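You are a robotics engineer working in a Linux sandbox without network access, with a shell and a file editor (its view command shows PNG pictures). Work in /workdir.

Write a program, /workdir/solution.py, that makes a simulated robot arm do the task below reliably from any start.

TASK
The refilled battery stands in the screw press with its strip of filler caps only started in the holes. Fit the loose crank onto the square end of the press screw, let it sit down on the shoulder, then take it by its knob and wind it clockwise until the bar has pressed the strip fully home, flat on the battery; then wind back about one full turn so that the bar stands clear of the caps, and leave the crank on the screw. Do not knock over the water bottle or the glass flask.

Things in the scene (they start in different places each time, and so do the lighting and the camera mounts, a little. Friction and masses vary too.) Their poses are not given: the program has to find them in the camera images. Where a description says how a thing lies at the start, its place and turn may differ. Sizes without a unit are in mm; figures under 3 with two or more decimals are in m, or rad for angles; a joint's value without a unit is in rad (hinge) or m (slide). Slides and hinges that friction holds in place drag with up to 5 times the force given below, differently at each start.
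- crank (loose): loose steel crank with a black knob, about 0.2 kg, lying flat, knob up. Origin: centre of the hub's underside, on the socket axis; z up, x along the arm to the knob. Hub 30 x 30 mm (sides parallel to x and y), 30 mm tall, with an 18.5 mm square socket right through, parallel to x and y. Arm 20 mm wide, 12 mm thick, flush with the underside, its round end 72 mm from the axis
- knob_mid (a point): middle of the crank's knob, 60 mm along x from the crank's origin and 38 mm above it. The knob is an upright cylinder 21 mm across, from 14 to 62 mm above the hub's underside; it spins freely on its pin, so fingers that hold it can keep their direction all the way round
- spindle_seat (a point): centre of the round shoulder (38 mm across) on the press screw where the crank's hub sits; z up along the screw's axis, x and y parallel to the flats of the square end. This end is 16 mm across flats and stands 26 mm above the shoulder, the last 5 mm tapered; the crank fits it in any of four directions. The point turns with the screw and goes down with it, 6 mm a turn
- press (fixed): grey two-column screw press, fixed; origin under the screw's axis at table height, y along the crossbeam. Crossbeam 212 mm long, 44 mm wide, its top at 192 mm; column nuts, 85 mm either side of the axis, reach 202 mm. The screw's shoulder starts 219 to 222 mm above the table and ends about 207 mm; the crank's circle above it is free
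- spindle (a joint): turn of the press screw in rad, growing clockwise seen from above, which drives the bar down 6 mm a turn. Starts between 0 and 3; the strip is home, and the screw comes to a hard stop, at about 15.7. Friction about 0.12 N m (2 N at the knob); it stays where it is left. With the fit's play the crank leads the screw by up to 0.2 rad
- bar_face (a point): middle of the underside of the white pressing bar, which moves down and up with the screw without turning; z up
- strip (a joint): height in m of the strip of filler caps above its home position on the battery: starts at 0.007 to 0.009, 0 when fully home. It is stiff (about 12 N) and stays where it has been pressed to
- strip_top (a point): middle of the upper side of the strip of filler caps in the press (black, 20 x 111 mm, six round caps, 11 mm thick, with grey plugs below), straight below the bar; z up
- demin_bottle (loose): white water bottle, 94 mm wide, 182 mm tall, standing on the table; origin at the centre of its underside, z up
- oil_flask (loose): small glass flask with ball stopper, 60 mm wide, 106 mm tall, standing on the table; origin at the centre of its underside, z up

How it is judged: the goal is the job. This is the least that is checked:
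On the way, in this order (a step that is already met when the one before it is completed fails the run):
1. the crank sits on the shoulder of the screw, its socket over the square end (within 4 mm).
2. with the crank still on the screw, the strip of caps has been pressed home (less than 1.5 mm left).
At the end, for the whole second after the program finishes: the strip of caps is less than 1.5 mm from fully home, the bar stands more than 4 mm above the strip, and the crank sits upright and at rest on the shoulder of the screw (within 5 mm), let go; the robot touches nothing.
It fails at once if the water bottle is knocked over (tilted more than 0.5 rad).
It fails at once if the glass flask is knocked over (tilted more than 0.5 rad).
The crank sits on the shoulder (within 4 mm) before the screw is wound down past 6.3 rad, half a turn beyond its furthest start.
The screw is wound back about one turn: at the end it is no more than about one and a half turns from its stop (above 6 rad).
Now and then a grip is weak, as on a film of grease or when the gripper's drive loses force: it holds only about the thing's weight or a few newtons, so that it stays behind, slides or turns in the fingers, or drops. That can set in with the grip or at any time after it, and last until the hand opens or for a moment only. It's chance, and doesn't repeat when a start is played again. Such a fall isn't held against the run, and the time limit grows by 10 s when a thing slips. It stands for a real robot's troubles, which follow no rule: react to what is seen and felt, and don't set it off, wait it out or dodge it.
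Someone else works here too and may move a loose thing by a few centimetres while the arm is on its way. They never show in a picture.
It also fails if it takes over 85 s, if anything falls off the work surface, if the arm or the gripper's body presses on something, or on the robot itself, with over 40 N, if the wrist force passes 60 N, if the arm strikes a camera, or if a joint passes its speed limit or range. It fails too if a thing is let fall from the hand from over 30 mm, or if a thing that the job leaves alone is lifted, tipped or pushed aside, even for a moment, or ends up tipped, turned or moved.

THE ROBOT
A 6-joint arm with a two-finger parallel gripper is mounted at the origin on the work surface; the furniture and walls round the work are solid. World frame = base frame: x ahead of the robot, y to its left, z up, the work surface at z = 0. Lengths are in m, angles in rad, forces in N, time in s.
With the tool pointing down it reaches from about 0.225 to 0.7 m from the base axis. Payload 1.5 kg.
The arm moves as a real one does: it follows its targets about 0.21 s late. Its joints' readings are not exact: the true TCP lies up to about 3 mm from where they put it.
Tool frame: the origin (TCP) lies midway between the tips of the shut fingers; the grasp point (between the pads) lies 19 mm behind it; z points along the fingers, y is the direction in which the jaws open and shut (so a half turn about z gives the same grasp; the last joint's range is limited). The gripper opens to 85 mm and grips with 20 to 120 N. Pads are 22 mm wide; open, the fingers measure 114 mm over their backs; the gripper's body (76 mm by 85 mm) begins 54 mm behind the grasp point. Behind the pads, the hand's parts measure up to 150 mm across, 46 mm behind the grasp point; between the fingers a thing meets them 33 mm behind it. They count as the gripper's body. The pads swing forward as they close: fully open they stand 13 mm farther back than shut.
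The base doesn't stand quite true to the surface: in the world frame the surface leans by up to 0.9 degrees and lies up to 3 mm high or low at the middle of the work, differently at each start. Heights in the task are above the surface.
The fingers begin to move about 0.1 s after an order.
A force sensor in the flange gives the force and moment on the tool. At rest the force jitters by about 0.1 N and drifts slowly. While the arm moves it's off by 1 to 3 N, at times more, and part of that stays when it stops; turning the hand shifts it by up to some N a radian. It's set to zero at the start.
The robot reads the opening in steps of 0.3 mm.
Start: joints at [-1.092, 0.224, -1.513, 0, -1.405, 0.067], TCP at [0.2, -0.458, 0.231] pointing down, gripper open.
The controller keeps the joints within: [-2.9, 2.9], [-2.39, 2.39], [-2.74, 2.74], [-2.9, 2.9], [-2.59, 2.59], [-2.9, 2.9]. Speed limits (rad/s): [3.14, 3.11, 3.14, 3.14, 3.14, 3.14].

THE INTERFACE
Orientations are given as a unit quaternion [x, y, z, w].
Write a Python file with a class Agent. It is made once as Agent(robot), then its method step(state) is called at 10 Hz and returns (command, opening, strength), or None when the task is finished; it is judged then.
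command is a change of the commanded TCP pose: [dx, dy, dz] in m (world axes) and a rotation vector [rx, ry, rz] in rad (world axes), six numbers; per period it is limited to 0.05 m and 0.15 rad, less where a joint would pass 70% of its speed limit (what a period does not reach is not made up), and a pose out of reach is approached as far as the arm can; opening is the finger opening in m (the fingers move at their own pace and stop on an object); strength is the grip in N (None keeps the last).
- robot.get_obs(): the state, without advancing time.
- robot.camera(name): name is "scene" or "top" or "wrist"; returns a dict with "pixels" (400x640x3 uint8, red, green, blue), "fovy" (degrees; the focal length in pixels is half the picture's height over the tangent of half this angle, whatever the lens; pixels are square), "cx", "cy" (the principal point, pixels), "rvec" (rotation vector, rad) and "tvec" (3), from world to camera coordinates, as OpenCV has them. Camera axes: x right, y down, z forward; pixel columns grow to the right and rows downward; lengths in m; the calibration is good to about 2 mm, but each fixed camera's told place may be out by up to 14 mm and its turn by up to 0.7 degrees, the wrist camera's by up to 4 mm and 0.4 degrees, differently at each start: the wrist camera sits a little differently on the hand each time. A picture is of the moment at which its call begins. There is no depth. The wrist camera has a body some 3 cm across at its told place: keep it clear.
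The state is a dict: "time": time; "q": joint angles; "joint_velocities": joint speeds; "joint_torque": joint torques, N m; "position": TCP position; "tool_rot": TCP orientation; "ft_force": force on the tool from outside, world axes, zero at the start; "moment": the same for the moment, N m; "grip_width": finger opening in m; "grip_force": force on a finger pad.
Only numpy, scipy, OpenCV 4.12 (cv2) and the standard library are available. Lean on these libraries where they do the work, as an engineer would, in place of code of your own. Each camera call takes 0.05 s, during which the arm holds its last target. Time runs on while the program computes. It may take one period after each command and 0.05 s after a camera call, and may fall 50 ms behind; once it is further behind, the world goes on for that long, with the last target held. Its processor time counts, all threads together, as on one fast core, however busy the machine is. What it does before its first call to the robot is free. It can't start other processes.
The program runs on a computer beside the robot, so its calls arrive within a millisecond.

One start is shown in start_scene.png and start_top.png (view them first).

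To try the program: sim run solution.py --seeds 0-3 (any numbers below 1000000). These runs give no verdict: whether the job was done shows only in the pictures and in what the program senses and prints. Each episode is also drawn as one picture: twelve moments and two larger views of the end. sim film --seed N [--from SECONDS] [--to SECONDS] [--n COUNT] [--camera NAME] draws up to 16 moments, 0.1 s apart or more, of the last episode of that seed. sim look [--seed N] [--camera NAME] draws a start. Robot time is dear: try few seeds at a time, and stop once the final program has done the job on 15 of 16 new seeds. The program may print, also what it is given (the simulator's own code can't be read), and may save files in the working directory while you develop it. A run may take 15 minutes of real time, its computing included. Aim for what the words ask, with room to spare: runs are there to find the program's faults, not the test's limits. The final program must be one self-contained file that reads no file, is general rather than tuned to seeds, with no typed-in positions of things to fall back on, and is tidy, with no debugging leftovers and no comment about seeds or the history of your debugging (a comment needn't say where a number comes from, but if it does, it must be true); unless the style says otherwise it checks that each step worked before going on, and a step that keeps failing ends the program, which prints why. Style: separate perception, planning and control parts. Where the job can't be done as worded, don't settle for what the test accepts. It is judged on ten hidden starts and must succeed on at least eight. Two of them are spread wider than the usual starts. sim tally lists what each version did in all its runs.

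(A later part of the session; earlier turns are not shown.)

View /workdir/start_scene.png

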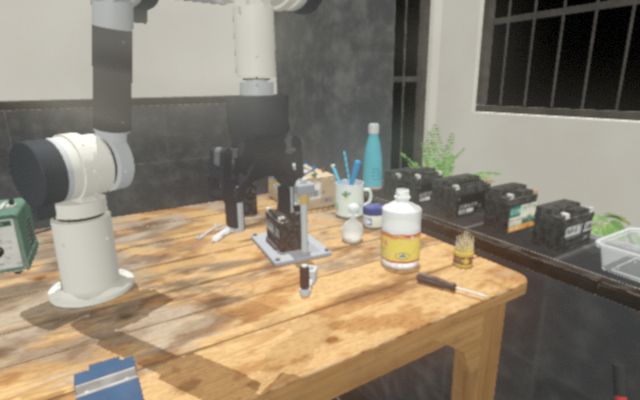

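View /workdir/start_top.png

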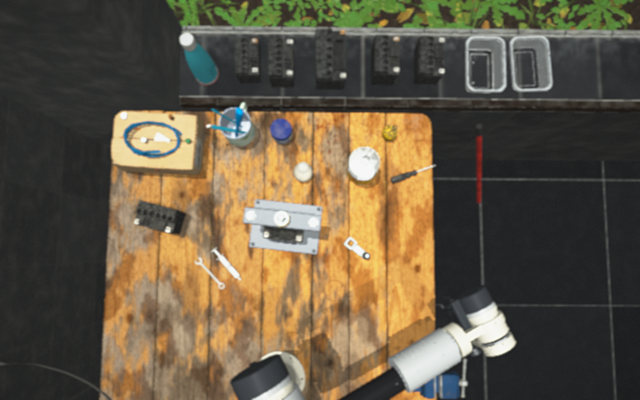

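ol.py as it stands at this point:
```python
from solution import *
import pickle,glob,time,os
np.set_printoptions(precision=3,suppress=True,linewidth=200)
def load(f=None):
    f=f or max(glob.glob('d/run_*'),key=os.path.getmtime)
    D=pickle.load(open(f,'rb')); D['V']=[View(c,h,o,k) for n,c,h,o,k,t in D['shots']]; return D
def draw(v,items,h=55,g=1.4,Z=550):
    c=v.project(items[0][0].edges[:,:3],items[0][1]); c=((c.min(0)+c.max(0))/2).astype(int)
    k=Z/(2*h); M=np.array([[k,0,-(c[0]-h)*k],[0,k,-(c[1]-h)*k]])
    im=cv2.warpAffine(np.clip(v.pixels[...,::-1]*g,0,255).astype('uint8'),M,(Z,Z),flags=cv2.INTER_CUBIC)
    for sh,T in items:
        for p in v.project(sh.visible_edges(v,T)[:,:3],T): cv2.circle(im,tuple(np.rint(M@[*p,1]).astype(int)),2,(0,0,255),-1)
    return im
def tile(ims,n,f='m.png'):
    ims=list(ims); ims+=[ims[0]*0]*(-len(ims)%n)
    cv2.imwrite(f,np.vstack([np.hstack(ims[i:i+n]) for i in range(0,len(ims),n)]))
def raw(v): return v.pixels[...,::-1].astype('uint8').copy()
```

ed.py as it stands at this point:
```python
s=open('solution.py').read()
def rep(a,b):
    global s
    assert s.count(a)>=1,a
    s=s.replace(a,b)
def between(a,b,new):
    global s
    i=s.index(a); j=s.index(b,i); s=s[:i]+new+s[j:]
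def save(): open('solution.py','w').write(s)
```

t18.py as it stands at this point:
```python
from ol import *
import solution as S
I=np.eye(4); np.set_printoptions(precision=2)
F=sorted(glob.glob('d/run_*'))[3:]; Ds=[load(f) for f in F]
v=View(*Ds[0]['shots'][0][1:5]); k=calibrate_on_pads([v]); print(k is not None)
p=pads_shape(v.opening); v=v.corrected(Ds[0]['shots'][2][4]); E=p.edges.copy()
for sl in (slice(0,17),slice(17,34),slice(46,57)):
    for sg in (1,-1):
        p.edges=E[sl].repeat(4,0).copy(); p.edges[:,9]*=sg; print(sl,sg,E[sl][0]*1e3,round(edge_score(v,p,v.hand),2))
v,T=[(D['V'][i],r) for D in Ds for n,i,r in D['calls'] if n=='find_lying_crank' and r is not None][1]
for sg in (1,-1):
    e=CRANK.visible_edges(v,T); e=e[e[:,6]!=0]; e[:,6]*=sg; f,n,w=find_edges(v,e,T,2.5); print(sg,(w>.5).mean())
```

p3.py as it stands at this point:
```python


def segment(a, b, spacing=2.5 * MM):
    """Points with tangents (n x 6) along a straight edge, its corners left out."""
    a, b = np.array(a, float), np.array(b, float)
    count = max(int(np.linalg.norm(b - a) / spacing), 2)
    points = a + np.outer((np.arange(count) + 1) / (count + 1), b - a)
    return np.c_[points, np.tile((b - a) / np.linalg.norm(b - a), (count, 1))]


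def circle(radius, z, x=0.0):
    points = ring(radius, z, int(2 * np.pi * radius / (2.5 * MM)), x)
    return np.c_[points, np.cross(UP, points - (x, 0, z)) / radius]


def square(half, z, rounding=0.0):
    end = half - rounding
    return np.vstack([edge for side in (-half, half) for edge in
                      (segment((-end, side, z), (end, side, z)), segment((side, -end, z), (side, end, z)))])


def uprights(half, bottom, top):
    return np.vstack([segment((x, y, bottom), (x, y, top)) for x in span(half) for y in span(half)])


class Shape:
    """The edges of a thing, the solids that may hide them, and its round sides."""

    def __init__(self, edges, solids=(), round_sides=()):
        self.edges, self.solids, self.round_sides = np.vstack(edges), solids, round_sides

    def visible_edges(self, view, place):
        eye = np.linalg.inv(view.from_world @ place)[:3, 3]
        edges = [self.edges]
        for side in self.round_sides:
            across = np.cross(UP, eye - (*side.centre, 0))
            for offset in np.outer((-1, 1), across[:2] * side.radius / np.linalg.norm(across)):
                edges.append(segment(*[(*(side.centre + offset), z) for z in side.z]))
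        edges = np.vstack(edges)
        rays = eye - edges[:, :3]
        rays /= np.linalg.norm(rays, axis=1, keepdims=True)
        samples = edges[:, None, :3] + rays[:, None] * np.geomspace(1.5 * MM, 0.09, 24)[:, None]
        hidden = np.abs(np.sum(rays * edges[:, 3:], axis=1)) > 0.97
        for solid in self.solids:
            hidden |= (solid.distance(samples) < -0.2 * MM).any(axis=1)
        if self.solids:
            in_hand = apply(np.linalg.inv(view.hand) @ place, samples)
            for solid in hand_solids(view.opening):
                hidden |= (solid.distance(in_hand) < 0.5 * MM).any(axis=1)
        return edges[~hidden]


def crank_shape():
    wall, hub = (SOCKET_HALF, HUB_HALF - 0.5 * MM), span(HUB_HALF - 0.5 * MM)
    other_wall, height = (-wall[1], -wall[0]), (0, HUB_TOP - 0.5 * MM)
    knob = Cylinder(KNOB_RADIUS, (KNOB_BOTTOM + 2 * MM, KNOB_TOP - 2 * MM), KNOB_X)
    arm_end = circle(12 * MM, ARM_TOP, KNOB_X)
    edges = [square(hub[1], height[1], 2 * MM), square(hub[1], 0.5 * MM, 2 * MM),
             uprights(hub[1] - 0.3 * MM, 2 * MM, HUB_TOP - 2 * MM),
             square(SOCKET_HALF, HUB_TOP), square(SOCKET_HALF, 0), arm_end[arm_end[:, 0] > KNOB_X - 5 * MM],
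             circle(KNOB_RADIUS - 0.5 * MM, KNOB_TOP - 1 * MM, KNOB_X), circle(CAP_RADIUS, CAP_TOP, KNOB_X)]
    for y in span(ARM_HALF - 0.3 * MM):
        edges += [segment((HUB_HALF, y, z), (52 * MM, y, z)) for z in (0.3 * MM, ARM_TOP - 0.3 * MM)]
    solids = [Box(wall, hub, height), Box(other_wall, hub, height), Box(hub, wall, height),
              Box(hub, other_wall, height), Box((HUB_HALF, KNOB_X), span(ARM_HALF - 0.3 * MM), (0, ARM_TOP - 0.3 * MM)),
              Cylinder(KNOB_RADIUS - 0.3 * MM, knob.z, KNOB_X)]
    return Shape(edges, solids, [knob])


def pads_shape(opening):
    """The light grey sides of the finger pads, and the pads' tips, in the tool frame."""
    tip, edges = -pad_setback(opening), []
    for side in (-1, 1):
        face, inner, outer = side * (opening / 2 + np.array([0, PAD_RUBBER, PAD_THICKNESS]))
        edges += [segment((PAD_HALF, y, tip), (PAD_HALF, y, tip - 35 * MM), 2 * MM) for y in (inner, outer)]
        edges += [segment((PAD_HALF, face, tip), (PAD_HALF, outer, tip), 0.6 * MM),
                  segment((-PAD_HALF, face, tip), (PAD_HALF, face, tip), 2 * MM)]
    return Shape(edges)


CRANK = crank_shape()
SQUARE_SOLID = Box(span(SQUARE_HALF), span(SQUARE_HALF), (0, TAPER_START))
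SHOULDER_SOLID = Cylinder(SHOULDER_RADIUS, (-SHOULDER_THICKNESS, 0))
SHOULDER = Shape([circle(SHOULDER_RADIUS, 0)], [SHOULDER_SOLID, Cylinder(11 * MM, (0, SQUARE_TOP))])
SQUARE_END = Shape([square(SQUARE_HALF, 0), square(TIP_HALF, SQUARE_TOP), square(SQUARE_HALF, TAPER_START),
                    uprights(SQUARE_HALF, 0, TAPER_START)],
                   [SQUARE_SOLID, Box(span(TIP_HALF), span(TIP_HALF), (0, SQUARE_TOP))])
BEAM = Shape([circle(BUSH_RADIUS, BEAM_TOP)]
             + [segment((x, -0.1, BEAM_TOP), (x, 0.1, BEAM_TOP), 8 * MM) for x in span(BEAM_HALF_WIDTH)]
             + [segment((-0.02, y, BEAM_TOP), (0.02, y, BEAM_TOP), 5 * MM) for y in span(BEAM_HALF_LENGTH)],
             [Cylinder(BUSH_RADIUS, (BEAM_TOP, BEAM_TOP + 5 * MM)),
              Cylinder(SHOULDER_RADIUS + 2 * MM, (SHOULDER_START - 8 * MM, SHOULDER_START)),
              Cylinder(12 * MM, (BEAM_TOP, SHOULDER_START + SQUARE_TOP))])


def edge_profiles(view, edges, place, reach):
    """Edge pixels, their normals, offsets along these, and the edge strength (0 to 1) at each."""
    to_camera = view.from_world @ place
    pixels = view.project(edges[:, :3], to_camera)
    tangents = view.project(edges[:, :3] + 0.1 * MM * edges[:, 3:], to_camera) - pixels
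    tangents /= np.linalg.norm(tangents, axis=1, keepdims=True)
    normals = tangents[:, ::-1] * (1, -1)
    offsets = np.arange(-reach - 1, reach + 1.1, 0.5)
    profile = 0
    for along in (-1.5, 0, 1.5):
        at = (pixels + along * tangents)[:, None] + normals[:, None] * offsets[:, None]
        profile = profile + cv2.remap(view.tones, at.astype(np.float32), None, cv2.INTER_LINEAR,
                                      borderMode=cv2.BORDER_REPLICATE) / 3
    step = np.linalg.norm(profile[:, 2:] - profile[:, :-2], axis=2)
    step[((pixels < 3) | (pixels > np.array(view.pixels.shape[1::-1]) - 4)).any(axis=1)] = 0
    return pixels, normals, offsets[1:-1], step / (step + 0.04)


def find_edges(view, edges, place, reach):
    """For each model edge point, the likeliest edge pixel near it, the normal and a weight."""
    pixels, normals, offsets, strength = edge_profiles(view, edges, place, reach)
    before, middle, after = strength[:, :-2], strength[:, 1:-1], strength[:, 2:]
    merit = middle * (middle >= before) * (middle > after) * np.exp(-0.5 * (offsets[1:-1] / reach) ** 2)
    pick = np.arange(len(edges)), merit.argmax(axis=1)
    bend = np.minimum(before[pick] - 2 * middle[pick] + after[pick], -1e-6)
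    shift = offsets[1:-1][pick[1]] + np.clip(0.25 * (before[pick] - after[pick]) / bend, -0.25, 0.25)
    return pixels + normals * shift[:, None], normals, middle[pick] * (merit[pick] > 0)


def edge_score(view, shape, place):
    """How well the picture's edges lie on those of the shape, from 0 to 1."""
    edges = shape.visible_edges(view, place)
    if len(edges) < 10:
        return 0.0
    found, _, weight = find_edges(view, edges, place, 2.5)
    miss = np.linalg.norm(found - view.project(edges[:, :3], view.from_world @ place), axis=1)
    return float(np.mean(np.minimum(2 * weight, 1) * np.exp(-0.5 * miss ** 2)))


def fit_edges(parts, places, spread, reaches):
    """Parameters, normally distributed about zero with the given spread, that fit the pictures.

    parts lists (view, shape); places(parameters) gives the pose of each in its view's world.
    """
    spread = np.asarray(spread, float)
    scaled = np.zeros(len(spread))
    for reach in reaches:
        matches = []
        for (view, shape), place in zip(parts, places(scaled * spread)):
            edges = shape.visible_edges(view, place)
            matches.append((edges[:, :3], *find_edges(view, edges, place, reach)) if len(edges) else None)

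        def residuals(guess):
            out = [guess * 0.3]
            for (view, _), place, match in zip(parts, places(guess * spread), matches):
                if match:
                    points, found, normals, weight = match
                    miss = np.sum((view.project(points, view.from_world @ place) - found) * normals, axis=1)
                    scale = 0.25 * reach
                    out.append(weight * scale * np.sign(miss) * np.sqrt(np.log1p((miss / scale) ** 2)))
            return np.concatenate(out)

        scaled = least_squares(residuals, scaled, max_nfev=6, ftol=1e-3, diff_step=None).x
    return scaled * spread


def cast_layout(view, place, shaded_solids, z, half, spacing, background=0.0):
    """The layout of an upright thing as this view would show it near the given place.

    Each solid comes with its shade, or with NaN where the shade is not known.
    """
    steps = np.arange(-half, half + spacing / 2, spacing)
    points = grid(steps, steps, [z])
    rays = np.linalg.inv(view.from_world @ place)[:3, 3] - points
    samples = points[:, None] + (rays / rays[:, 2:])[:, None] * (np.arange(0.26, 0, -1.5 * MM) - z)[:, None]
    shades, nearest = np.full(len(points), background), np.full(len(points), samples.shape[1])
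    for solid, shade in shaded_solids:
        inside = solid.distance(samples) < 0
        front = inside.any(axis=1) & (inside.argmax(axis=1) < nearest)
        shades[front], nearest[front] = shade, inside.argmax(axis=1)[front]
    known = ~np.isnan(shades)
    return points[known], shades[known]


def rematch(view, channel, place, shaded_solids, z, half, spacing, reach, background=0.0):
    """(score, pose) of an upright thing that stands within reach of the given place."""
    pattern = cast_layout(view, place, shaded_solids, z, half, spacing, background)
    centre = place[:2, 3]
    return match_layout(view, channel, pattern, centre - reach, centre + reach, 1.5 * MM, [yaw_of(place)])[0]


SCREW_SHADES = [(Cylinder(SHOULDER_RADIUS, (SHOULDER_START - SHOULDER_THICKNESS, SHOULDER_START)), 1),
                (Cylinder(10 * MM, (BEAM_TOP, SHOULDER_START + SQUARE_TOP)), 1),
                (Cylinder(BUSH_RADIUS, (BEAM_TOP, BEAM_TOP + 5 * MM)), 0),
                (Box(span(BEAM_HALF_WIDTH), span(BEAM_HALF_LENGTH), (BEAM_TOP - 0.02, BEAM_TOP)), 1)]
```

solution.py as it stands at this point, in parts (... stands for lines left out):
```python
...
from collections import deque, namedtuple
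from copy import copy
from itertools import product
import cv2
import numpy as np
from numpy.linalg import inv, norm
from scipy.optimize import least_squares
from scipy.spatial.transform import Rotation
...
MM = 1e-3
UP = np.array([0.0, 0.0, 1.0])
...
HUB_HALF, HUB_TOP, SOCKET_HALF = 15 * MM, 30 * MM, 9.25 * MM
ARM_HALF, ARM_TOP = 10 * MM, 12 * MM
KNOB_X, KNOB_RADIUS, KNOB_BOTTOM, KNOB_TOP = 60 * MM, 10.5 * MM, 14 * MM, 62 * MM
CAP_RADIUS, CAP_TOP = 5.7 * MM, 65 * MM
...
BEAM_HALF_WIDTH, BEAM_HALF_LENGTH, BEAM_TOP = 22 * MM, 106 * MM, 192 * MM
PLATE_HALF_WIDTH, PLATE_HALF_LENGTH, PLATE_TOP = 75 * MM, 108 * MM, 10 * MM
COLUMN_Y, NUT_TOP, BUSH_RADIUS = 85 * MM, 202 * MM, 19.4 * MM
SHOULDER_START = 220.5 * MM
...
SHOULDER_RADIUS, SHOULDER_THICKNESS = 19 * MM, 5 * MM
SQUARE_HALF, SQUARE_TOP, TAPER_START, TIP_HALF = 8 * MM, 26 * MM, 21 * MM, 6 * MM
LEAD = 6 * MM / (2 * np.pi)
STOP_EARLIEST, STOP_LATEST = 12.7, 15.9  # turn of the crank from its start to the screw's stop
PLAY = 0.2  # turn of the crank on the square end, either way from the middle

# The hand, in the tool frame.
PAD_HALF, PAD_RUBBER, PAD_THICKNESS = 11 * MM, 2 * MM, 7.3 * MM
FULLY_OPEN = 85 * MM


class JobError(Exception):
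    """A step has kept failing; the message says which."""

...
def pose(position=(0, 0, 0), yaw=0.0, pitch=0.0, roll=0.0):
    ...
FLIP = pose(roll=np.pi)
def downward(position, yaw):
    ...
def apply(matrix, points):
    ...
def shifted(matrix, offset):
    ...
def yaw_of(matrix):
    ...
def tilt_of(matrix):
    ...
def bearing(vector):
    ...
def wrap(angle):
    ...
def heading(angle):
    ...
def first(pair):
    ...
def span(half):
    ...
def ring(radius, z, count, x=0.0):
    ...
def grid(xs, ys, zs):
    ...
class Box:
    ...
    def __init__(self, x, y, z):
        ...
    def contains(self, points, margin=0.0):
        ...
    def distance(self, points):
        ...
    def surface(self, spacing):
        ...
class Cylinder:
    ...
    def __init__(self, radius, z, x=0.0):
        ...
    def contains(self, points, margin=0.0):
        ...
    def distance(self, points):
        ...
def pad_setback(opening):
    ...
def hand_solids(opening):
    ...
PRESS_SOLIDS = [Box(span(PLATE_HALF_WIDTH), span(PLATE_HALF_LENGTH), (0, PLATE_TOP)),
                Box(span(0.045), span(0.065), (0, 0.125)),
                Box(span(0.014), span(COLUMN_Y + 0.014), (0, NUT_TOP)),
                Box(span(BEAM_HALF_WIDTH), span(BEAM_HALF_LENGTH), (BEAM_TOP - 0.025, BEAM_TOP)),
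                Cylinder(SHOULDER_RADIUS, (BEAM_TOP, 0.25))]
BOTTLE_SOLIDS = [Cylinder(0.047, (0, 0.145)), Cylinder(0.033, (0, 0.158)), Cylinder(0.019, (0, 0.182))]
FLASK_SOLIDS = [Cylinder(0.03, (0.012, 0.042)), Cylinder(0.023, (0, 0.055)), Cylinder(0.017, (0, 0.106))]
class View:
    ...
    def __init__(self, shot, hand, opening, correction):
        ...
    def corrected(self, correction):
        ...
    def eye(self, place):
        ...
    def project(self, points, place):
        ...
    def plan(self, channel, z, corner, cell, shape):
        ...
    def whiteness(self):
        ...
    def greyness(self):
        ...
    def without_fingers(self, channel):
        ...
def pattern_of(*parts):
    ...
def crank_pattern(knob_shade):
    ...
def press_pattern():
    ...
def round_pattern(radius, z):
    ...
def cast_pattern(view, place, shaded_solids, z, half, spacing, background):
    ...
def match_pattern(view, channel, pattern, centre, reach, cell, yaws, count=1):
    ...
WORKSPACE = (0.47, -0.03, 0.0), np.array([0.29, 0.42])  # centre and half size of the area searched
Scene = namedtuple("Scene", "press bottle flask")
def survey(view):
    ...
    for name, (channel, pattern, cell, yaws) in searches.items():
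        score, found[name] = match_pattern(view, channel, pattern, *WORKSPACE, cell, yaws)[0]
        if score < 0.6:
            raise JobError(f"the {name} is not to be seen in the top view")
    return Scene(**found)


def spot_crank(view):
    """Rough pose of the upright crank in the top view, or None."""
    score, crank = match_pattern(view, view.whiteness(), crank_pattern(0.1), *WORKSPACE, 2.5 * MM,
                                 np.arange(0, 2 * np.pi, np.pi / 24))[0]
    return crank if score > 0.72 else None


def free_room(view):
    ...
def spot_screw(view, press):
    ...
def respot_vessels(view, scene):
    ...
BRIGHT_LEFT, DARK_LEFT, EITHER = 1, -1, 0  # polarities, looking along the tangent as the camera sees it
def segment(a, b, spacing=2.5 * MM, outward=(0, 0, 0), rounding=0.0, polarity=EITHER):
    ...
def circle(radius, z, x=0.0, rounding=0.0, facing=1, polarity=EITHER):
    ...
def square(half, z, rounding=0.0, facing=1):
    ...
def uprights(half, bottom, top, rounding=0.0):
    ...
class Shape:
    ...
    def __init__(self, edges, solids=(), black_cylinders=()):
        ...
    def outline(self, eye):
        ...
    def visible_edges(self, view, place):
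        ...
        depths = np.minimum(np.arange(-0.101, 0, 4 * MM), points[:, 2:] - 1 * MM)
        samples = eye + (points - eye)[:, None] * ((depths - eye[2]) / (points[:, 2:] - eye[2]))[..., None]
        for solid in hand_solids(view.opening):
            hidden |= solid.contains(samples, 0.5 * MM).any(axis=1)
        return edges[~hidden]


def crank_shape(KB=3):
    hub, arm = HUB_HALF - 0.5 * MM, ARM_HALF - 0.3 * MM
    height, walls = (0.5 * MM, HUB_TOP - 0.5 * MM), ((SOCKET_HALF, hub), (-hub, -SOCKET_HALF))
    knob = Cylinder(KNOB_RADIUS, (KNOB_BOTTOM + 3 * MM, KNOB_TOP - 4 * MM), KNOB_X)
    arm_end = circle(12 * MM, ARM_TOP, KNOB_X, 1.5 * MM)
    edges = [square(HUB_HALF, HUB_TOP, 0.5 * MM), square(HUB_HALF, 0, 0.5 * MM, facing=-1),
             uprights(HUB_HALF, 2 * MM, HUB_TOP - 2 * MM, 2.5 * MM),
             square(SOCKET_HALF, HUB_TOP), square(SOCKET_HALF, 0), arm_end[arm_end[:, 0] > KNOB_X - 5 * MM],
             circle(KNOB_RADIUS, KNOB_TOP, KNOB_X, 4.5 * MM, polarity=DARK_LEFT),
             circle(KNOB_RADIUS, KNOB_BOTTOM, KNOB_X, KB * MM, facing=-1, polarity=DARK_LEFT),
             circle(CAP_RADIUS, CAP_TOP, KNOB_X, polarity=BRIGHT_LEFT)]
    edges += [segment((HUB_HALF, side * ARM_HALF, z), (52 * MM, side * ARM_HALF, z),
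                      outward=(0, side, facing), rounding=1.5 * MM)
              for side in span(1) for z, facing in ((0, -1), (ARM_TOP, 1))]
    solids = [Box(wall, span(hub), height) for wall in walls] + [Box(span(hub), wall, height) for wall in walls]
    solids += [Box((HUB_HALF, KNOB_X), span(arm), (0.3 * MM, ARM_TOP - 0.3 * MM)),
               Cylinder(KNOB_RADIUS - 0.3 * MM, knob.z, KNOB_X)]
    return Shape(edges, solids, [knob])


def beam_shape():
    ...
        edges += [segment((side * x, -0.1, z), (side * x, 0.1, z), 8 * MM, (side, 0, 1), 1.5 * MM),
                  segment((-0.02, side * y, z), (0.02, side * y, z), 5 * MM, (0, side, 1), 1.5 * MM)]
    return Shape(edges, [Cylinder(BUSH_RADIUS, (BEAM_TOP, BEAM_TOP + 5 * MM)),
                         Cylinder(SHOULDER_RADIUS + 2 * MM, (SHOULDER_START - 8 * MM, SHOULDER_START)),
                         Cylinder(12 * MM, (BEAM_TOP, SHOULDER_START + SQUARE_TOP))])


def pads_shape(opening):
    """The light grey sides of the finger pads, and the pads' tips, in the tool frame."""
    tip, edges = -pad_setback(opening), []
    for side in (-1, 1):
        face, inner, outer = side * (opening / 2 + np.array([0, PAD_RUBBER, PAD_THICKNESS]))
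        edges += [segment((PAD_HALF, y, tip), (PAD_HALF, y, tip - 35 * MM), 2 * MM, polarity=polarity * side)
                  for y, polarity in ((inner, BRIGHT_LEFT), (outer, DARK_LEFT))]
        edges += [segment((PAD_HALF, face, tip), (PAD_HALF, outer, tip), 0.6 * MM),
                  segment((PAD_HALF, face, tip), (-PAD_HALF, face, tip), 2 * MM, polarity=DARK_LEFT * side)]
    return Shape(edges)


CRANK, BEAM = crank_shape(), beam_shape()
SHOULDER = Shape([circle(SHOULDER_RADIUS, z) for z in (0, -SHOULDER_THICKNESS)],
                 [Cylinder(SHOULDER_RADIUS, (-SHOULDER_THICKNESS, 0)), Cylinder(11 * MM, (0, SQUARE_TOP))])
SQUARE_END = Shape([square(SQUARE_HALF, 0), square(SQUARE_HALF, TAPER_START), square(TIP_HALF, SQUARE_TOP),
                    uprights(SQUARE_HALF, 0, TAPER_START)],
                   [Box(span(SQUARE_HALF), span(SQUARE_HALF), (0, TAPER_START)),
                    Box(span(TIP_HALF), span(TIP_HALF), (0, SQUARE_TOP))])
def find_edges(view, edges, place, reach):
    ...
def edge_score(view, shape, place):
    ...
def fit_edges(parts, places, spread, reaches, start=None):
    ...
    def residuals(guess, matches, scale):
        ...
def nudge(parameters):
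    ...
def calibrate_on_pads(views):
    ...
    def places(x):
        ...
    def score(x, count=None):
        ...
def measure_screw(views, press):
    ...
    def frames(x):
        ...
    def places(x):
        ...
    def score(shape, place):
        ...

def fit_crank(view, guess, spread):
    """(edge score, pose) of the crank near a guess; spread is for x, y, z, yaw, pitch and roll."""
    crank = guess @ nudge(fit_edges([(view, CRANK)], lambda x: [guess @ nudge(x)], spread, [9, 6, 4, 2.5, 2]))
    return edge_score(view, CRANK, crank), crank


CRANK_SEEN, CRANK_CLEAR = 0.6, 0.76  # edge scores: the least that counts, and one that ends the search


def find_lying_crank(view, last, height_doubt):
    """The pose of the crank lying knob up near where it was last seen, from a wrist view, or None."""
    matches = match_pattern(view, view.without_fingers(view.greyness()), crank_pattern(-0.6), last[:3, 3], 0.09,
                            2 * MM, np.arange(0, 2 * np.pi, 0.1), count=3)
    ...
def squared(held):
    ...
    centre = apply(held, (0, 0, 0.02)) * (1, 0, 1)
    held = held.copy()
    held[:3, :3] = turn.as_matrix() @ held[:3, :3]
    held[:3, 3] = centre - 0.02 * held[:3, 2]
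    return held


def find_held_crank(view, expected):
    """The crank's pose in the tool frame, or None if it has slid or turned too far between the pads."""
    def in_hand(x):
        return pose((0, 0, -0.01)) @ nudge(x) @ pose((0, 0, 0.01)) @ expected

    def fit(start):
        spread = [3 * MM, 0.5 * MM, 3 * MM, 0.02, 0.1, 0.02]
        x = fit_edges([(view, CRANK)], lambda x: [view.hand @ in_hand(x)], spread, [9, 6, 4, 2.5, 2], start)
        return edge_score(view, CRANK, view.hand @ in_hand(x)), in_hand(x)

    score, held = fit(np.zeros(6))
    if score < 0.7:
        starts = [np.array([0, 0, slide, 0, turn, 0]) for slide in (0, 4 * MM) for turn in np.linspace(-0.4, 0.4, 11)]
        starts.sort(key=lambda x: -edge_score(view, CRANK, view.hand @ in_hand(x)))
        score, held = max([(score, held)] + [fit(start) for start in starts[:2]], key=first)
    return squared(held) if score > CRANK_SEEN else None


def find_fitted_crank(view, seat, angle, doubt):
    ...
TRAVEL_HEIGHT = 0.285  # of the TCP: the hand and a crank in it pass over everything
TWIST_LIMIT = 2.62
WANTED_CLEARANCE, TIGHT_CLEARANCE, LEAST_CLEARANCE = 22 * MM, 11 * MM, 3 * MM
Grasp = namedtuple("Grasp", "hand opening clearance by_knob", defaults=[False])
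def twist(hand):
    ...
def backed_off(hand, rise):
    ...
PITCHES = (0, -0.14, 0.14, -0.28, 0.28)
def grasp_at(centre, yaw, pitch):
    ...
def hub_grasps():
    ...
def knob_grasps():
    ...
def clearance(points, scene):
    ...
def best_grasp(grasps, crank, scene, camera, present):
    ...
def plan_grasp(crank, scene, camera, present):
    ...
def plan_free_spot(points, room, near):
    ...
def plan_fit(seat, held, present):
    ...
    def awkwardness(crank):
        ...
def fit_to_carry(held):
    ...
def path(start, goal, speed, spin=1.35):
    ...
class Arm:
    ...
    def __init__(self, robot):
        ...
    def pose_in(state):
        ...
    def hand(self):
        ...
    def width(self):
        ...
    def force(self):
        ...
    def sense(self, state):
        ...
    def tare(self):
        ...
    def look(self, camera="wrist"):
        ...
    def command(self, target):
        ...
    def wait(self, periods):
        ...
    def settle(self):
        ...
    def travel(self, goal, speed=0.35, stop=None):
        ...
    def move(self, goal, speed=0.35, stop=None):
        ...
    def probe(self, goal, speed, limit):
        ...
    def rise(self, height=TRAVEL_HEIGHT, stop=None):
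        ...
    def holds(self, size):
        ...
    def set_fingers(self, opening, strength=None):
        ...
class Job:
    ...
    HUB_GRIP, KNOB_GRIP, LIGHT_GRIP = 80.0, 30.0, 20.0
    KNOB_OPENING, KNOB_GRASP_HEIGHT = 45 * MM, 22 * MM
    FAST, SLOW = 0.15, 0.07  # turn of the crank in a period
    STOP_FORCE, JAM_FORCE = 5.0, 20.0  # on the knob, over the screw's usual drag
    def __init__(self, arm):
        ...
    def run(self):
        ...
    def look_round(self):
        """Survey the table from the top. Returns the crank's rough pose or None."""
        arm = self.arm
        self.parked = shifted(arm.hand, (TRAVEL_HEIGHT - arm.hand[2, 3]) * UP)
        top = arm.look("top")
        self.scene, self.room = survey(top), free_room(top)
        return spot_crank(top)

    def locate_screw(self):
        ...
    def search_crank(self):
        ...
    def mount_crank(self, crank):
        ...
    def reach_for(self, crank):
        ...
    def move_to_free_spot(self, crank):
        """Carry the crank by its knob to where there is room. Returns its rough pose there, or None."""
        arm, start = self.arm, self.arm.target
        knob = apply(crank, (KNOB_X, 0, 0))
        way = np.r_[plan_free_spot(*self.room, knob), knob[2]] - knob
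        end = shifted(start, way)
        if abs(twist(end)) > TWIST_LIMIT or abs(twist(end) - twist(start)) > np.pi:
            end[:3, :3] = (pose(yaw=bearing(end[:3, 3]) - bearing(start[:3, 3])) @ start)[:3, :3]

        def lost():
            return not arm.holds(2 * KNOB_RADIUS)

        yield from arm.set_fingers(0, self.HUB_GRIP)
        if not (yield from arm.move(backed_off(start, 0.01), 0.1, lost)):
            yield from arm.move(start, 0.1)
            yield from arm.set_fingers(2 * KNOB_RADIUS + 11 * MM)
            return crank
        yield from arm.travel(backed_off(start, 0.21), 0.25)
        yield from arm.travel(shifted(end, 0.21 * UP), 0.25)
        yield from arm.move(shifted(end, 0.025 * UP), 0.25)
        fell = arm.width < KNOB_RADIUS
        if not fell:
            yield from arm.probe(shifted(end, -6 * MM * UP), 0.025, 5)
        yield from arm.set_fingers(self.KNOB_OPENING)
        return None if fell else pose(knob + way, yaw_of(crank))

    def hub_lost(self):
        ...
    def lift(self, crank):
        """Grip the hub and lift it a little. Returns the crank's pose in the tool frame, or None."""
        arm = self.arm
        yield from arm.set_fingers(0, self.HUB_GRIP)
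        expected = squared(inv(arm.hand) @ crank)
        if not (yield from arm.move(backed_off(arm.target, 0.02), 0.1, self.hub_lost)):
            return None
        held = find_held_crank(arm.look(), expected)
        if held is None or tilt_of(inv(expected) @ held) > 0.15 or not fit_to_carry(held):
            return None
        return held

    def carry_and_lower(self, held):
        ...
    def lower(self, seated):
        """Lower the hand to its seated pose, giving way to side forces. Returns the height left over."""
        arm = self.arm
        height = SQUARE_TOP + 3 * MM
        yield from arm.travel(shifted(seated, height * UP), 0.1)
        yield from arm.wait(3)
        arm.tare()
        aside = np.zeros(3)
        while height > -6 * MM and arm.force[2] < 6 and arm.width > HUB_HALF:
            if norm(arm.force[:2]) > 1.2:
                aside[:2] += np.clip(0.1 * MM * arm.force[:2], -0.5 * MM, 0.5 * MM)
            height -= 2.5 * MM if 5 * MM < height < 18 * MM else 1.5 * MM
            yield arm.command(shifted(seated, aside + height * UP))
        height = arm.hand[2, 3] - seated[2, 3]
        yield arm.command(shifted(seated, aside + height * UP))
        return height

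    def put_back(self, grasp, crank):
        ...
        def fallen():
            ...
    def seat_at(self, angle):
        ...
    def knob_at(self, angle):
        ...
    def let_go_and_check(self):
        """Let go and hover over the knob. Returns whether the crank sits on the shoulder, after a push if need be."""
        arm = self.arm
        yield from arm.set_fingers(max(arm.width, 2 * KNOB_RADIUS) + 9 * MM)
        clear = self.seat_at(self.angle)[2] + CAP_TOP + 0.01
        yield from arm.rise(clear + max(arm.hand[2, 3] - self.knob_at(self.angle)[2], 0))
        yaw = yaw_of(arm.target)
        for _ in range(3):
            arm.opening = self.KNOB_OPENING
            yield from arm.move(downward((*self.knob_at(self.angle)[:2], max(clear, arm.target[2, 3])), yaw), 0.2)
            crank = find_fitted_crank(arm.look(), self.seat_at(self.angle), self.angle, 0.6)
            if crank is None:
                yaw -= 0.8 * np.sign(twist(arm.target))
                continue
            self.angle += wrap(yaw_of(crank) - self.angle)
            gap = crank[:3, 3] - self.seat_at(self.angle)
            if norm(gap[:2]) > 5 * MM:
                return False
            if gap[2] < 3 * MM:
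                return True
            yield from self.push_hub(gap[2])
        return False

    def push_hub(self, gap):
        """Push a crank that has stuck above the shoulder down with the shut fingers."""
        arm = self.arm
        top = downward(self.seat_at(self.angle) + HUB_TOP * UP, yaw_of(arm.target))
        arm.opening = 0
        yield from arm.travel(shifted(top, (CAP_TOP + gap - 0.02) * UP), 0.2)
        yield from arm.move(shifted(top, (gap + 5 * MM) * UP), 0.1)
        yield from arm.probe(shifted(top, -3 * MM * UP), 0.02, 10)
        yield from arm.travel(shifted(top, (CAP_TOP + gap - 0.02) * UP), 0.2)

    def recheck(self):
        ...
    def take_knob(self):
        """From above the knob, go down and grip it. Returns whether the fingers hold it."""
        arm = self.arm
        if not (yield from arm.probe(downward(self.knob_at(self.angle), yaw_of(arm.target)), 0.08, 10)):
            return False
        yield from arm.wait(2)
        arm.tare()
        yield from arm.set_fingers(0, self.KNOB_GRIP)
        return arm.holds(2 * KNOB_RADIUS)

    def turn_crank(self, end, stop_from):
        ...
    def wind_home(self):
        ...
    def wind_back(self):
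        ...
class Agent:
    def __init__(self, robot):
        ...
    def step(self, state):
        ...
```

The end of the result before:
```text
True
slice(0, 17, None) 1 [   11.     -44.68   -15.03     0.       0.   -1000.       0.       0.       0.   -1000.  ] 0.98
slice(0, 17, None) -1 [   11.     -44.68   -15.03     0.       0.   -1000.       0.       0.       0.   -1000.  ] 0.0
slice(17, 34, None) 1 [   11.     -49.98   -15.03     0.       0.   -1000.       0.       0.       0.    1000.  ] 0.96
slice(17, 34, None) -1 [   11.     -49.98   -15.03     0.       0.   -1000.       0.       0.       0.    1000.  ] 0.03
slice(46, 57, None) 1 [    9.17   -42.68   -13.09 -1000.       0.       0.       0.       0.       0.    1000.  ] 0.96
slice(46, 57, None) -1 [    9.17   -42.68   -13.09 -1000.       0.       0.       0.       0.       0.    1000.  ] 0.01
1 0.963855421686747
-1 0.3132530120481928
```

```bash
cd /workdir; cat > t18.py <<'E'
from ol import *
import solution as S, sys
I=np.eye(4); np.set_printoptions(precision=2)
F=sorted(glob.glob('d/run_*'))[3:]; Ds=[load(f) for f in F]
if 'cal' in sys.argv:
  for f,D in zip(F,Ds):
    sh=[View(c,h,o,I) for n,c,h,o,k,t in D['shots'] if n=='wrist' and o>.08 and h[2,3]>.25][:2]
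    pads=pads_shape(.085); r=[]
    for x in (sh,sh[::-1],sh[:1]):
        k=calibrate_on_pads(x); r.append(None if k is None else np.r_[k[:3,3]*1e3,edge_score(x[0].corrected(k),pads,x[0].hand)])
    print(f,*r)
cases=[(f,n,D['V'][i],r if n!='find_held_crank' else D['V'][i].hand@r) for f,D in zip(F,Ds) for n,i,r in D['calls'] if n.endswith('_crank') and n!='spot_crank' and r is not None and '20915871' not in f and '20974734' not in f and D['V'][i].hand[2,3]<.31 and (n!='find_lying_crank' or D['V'][i].hand[2,3]<.15)]
sp=[.004]*3+[.1,.02,.02]
if 'kb' in sys.argv:
  for kb in (0.5,1.5,3,4.5):
    S.CRANK=crank_shape(kb); print(kb,np.mean([S.fit_crank(v,T,sp)[0] for f,n,v,T in cases[::3]]))
else:
  rng=np.random.default_rng(0); R={}
  for f,n,v,T in cases:
    s0,T0=S.fit_crank(v,T,sp); ok=0; bad=[]
    for _ in range(3):
        s,T1=S.fit_crank(v,T0@pose(rng.normal(0,.0015,3),rng.normal(0,.03)),sp); e=norm((T1-T0)[:3,3])
        if e<.001: ok+=1
        else: bad.append((round(s,2),round(e*1e3,1)))
    R.setdefault(n,[]).append((s0,ok/3,norm((T-T0)[:3,3])*1e3))
    if bad or s0<.72: print(f,n,round(s0,2),(T0-T)[:3,3]*1e3,bad)
  for n,r in R.items(): print(n,len(r),np.mean(r,0),np.min(r,0))
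E
python3 t18.py cal kb; python3 t18.py
```

```text
d/run_20509176.pk [ 2.43  2.2  -2.07  0.85] [ 2.43  2.2  -2.07  0.83] [ 2.27  2.19 -2.03  0.85]
d/run_20509580.pk [-2.1   1.45 -1.56  0.85] [-2.1   1.45 -1.56  0.83] [-1.98  1.37 -1.4   0.85]
d/run_20608089.pk [ 1.01  0.07 -3.13  0.85] [ 1.01  0.07 -3.13  0.85] [ 0.9   0.11 -3.15  0.86]
d/run_20608206.pk [ 0.59 -1.76  1.39  0.82] [ 0.59 -1.76  1.39  0.81] [ 0.46 -1.6   1.31  0.81]
d/run_20608209.pk [0.48 2.51 1.63 0.89] [ 1.19  2.56 -0.2   0.84] [ 1.19  2.5  -0.19  0.86]
d/run_20608294.pk [ 1.   -3.3   1.21  0.84] [ 0.99 -3.31  1.22  0.78] [ 1.12 -3.41  1.19  0.84]
d/run_20915708.pk [-0.81  0.86 -2.07  0.82] [-0.81  0.86 -2.07  0.85] [-0.88  1.01 -2.14  0.82]
d/run_20915795.pk [ 1.37  0.5  -2.48  0.85] [ 1.98  0.81 -4.33  0.81] [ 1.95  0.81 -4.34  0.85]
d/run_20915871.pk [-0.83  0.12 -2.5   0.82] [-0.83  0.12 -2.5   0.83] [-0.76  0.18 -2.55  0.82]
d/run_20929826.pk [-1.62  1.55  1.02  0.82] [-1.62  1.55  1.02  0.83] [-1.74  1.56  1.14  0.82]
d/run_20974734.pk [0.83 2.26 2.29 0.9 ] [0.83 2.26 2.29 0.83] [0.99 2.37 2.21 0.9 ]
d/run_21205_28.pk [-0.86  0.11 -2.48  0.82] [-0.86  0.12 -2.48  0.81] [-0.77  0.18 -2.55  0.82]
d/run_21205_7d.pk [ 2.23  0.27 -2.29  0.82] [ 2.25  0.26 -2.27  0.83] [ 2.18  0.19 -2.22  0.82]
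d/run_21205_cc.pk [1.48 2.37 0.9  0.88] [0.85 2.27 2.28 0.83] [0.96 2.36 2.25 0.9 ]
d/run_21205_ef.pk [ 2.01  0.82 -4.34  0.86] [ 2.01  0.82 -4.34  0.83] [ 1.94  0.81 -4.35  0.86]
d/run_21346_59.pk [1.48 2.37 0.9  0.88] [0.85 2.27 2.28 0.83] [0.96 2.36 2.25 0.9 ]
d/run_21346_72.pk [ 2.22  0.28 -2.28  0.82] [ 2.22  0.28 -2.28  0.83] [ 2.18  0.19 -2.21  0.82]
d/run_21346_f3.pk [-0.83  0.1  -2.49  0.82] [-0.83  0.1  -2.49  0.81] [-0.77  0.19 -2.55  0.82]
d/run_21346_fd.pk [ 2.01  0.82 -4.34  0.85] [ 2.01  0.81 -4.33  0.83] [ 1.95  0.8  -4.33  0.85]
0.5 0.8339192117136202
1.5 0.8425232551965424
3 0.8522207052950584
4.5 0.8608553763835394
d/run_20608089.pk find_held_crank 0.79 [ 0.08 -0.17 -0.08] [(0.58, np.float64(2.0))]
d/run_20608089.pk find_held_crank 0.79 [ 1.02 -0.48  1.1 ] [(0.49, np.float64(1.2))]
d/run_20608089.pk find_fitted_crank 0.8 [-0.08  0.04  0.02] [(0.77, np.float64(1.8))]
d/run_20608206.pk find_held_crank 0.86 [-0.02  0.15 -0.05] [(0.71, np.float64(1.2))]
d/run_20608206.pk find_fitted_crank 0.81 [0.88 0.37 2.1 ] [(0.83, np.float64(1.3))]
d/run_20608206.pk find_fitted_crank 0.88 [-0.49 -0.35 -0.64] [(0.71, np.float64(8.3))]
d/run_20608209.pk find_held_crank 0.46 [ 1.8  -0.53  5.4 ] [(0.48, np.float64(5.0)), (0.67, np.float64(11.4)), (0.36, np.float64(4.2))]
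d/run_20608209.pk find_held_crank 0.82 [-0.1   0.34  0.09] [(0.74, np.float64(2.2))]
d/run_20608294.pk find_lying_crank 0.87 [-1.1  -0.18 -1.42] [(0.84, np.float64(3.4)), (0.84, np.float64(3.4)), (0.84, np.float64(3.5))]
d/run_20608294.pk find_held_crank 0.78 [-0.33 -0.03 -0.14] [(0.51, np.float64(4.6))]
d/run_20915708.pk find_fitted_crank 0.86 [ 0.08 -0.76 -0.77] [(0.75, np.float64(3.1))]
d/run_20915795.pk find_fitted_crank 0.87 [-0.11 -0.18  0.14] [(0.67, np.float64(4.3))]
d/run_21346_59.pk find_held_crank 0.76 [ 0.17  0.14 -0.2 ] [(0.48, np.float64(2.1))]
d/run_21346_59.pk find_fitted_crank 0.82 [-0.06 -0.02  0.07] [(0.66, np.float64(10.7))]
d/run_21346_72.pk find_held_crank 0.82 [0.07 0.35 0.16] [(0.52, np.float64(4.2))]
d/run_21346_72.pk find_held_crank 0.77 [-0.37  0.33  0.27] [(0.57, np.float64(1.9))]
d/run_21346_f3.pk find_lying_crank 0.89 [-0.23  0.81 -0.78] [(0.86, np.float64(2.9))]
find_lying_crank 24 [0.88 0.94 1.26] [0.8  0.   0.09]
find_held_crank 25 [0.8  0.85 0.77] [0.46 0.   0.16]
find_fitted_crank 24 [0.85 0.92 0.9 ] [0.8  0.67 0.09]
```

```bash
cd /workdir; cat > t19.py <<'E'
from ol import *
import solution as S
I=np.eye(4); np.set_printoptions(precision=2)
F=[f for f in sorted(glob.glob('d/run_*'))[3:14]]; Ds=[load(f) for f in F]
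VS=[[View(c,h,o,I) for n,c,h,o,k,t in D['shots'] if n=='wrist' and o>.08 and h[2,3]>.25][:2] for D in Ds]
K=[calibrate_on_pads(v) for v in VS]; print([v[0].opening for v in VS][:3])
# signed offsets of each edge group
groups={'in':slice(0,17),'out':slice(17,34),'top':slice(34,46),'tip':slice(46,57)}
for vs,k in list(zip(VS,K)):
    v=vs[1].corrected(k); p=pads_shape(v.opening); e=p.outline(v.eye(v.hand)); n=len(e)//2; f,nr,w=find_edges(v,e,v.hand,3); d=np.sum((f-v.project(e[:,:3],v.hand))*nr,1)
    print(n,' '.join(f'{g}{s}:{np.median(d[s*n:][sl]):+.2f}' for s in (0,1) for g,sl in groups.items()))
v=VS[4][1].corrected(K[4]); p=pads_shape(v.opening); n=len(p.edges)//2
tile([draw(v,[(Shape([p.edges[a:a+n]]),v.hand)],40,Z=800,g=2) for a in (0,n)],2)
E
python3 t19.py
```

View /workdir/m.png

```text
[0.085015, 0.085015, 0.085015]
57 in0:-0.17 out0:+0.29 top0:+0.01 tip0:+0.00 in1:+0.15 out1:-0.20 top1:-0.01 tip1:-2.93
57 in0:-0.28 out0:+0.21 top0:+0.88 tip0:+0.15 in1:+0.24 out1:-0.23 top1:-0.30 tip1:-2.58
57 in0:-0.21 out0:+0.24 top0:-0.55 tip0:+0.04 in1:+0.17 out1:-0.22 top1:-0.03 tip1:-2.69
57 in0:-0.31 out0:+0.27 top0:+0.05 tip0:+0.15 in1:+0.21 out1:-0.15 top1:-0.04 tip1:-2.52
57 in0:-0.12 out0:+0.08 top0:+0.13 tip0:+0.04 in1:+0.26 out1:-0.22 top1:+0.78 tip1:+0.00
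57 in0:-0.18 out0:+0.03 top0:+0.00 tip0:+0.03 in1:+0.23 out1:-0.20 top1:-2.73 tip1:-0.05
57 in0:-0.25 out0:+0.20 top0:-0.37 tip0:+0.16 in1:+0.13 out1:-0.10 top1:-0.06 tip1:-2.62
57 in0:-0.12 out0:+0.17 top0:+0.35 tip0:+0.05 in1:+0.35 out1:-0.20 top1:-1.56 tip1:-0.17
57 in0:-0.30 out0:+0.19 top0:+0.04 tip0:+0.35 in1:+0.11 out1:-0.22 top1:-0.01 tip1:-2.71
57 in0:-0.25 out0:+0.25 top0:+0.04 tip0:+0.06 in1:+0.15 out1:-0.12 top1:-0.33 tip1:-2.64
57 in0:-0.18 out0:+0.01 top0:+0.04 tip0:+0.10 in1:+0.32 out1:-0.11 top1:-1.87 tip1:-0.23
```

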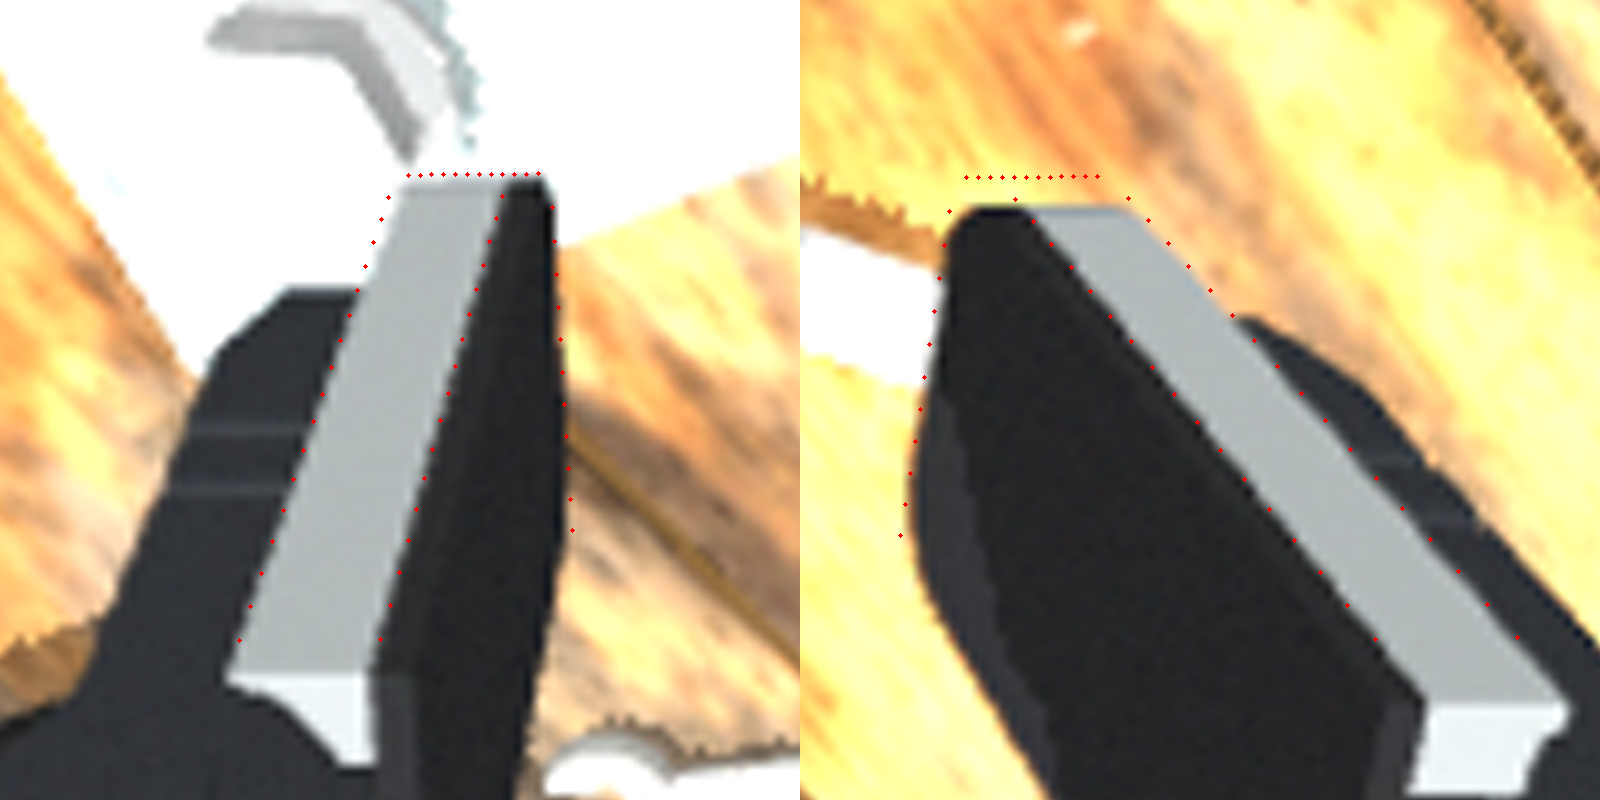

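```bash
cd /workdir; python3 - <<'E'
from ed import *
between("def pads_shape","CRANK, BEAM =",'''def pads_shape(opening):
    """The light grey sides of the finger pads, in the tool frame."""
    tip, edges = -pad_setback(opening), []
    for side in span(1):
        face, inner, outer = side * (opening / 2 + np.array([0, PAD_RUBBER, PAD_THICKNESS]))
        edges += [segment((PAD_HALF, inner, tip), (PAD_HALF, inner, tip - 35 * MM), 2 * MM, polarity=BRIGHT_LEFT * side),
                  segment((PAD_HALF, outer, tip - 10 * MM), (PAD_HALF, outer, tip - 35 * MM), 2 * MM,
                          polarity=DARK_LEFT * side),
                  segment((PAD_HALF, face, tip), (PAD_HALF, outer, tip), 0.6 * MM)]
    return Shape(edges)


''')
rep("11 * MM, 2 * MM, 7.3 * MM","11 * MM, 2.2 * MM, 7.35 * MM")
rep("def crank_shape(KB=3):","def crank_shape():"); rep("KB * MM","4.5 * MM")
rep("CRANK_SEEN, CRANK_CLEAR = 0.6, 0.76","CRANK_SEEN, CRANK_CLEAR = 0.62, 0.78")
rep("    if score < 0.7:\n        starts = [np.array([0, 0, slide, 0, turn, 0]) for slide in (0, 4 * MM) for turn in np.linspace(-0.4, 0.4, 11)]\n",
"    if score < 0.73:\n        starts = [np.array([x, 0, z, 0, turn, 0]) for x in (-1.5 * MM, 1.5 * MM) for z in (0, 3 * MM)\n                  for turn in np.linspace(-0.32, 0.32, 9)]\n")
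rep("for start in starts[:2]]","for start in starts[:3]]")
rep('''        yield from arm.move(shifted(end, 0.025 * UP), 0.25)''','''        yield from arm.move(shifted(end, 0.012 * UP), 0.2)''')
rep("arm.probe(shifted(end, -6 * MM * UP), 0.025, 5)","arm.probe(shifted(end, -6 * MM * UP), 0.012, 5)")
rep("return None if fell else pose(knob + way, yaw_of(crank))","return None if fell else shifted(crank, way)")
rep("arm.probe(shifted(top, -3 * MM * UP), 0.02, 10)","arm.probe(shifted(top, -3 * MM * UP), 0.012, 8)")
rep('''            yield from arm.move(downward((*self.knob_at(self.angle)[:2], max(clear, arm.target[2, 3])), yaw), 0.2)
''','''            behind = max(KNOB_X * np.cos(self.angle - yaw), 0) * heading(yaw)  # keeps the fingers out of the view
            hover = (self.knob_at(self.angle) - behind)[:2]
            yield from arm.move(downward((*hover, max(clear, arm.target[2, 3])), yaw), 0.2)
''')
rep('''"""Let go and hover over the knob.''','''"""Let go and hover over the crank.''')
rep('''        """From above the knob, go down and grip it. Returns whether the fingers hold it."""
        arm = self.arm
        if not (yield from arm.probe(downward(self.knob_at(self.angle), yaw_of(arm.target)), 0.08, 10)):
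''','''        """From above the crank, go down to the knob and grip it. Returns whether the fingers hold it."""
        arm = self.arm
        grasp = downward(self.knob_at(self.angle), yaw_of(arm.target))
        yield from arm.travel(shifted(grasp, (arm.target[2, 3] - grasp[2, 3]) * UP), 0.2)
        yield from arm.wait(1)
        if not (yield from arm.probe(grasp, 0.07, 10)):
''')
rep("            height -= 2.5 * MM if 5 * MM < height < 18 * MM else 1.5 * MM","            height -= 2.5 * MM if 5 * MM < height < 18 * MM else 1.3 * MM")
save()
E
python3 - <<'E'
s=open('/workdir/t18.py').read().replace("if 'kb' in sys.argv:","sys.exit()\nif 0:")
open('/workdir/t18.py','w').write(s)
E
python3 t18.py cal
```

```text
d/run_20509176.pk [ 2.37  2.27 -1.66  1.  ] [ 2.37  2.27 -1.66  1.  ] [ 2.26  2.26 -1.62  1.  ]
d/run_20509580.pk [-1.97  1.76 -1.4   0.99] [-1.96  1.76 -1.41  0.96] [-2.    1.67 -1.28  0.99]
d/run_20608089.pk [ 1.07  0.12 -2.82  0.99] [ 1.06  0.12 -2.81  0.98] [ 0.99  0.18 -2.87  0.99]
d/run_20608206.pk [ 0.73 -1.56  1.58  1.  ] [ 0.73 -1.56  1.58  1.  ] [ 0.69 -1.59  1.62  1.  ]
d/run_20608209.pk [1.19 2.61 0.22 0.99] [1.19 2.61 0.22 1.  ] [1.21 2.59 0.19 0.99]
d/run_20608294.pk [ 1.82 -3.18 -0.22  0.99] [ 1.82 -3.18 -0.22  0.99] [ 1.73 -3.13 -0.22  0.99]
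d/run_20915708.pk [-0.61  1.01 -1.83  0.99] [-0.61  1.01 -1.83  0.98] [-0.73  1.12 -1.87  1.  ]
d/run_20915795.pk [ 1.97  0.83 -3.91  0.99] [ 1.97  0.83 -3.91  0.97] [ 1.93  0.86 -3.93  0.99]
d/run_20915871.pk [-0.64  0.19 -2.24  1.  ] [-0.64  0.19 -2.24  1.  ] [-0.6   0.25 -2.29  1.  ]
d/run_20929826.pk [-1.55  1.67  1.42  0.99] [-1.55  1.67  1.42  0.97] [-1.68  1.67  1.51  0.99]
d/run_20974734.pk [1.54 2.58 0.83 0.99] [1.49 2.6  0.94 0.97] [1.59 2.65 0.73 0.99]
d/run_21205_28.pk [-0.66  0.19 -2.25  1.  ] [-0.66  0.18 -2.24  0.98] [-0.61  0.26 -2.3   1.  ]
d/run_21205_7d.pk [ 2.3   0.4  -1.97  1.  ] [ 2.29  0.4  -1.97  1.  ] [ 2.27  0.29 -1.89  1.  ]
d/run_21205_cc.pk [1.46 2.56 1.   0.98] [1.46 2.56 1.   0.99] [1.58 2.64 0.74 0.99]
d/run_21205_ef.pk [ 1.97  0.8  -3.88  0.99] [ 1.96  0.8  -3.88  0.99] [ 1.93  0.84 -3.92  0.99]
d/run_21346_59.pk [1.46 2.56 1.   0.98] [1.46 2.56 1.   0.99] [1.58 2.64 0.74 0.99]
d/run_21346_72.pk [ 2.3   0.39 -1.96  1.  ] [ 2.3   0.39 -1.96  1.  ] [ 2.27  0.29 -1.88  1.  ]
d/run_21346_f3.pk [-0.64  0.19 -2.25  1.  ] [-0.64  0.19 -2.25  0.98] [-0.6   0.25 -2.3   1.  ]
d/run_21346_fd.pk [ 1.96  0.81 -3.88  0.99] [ 1.96  0.81 -3.88  0.99] [ 1.93  0.85 -3.92  0.99]
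```

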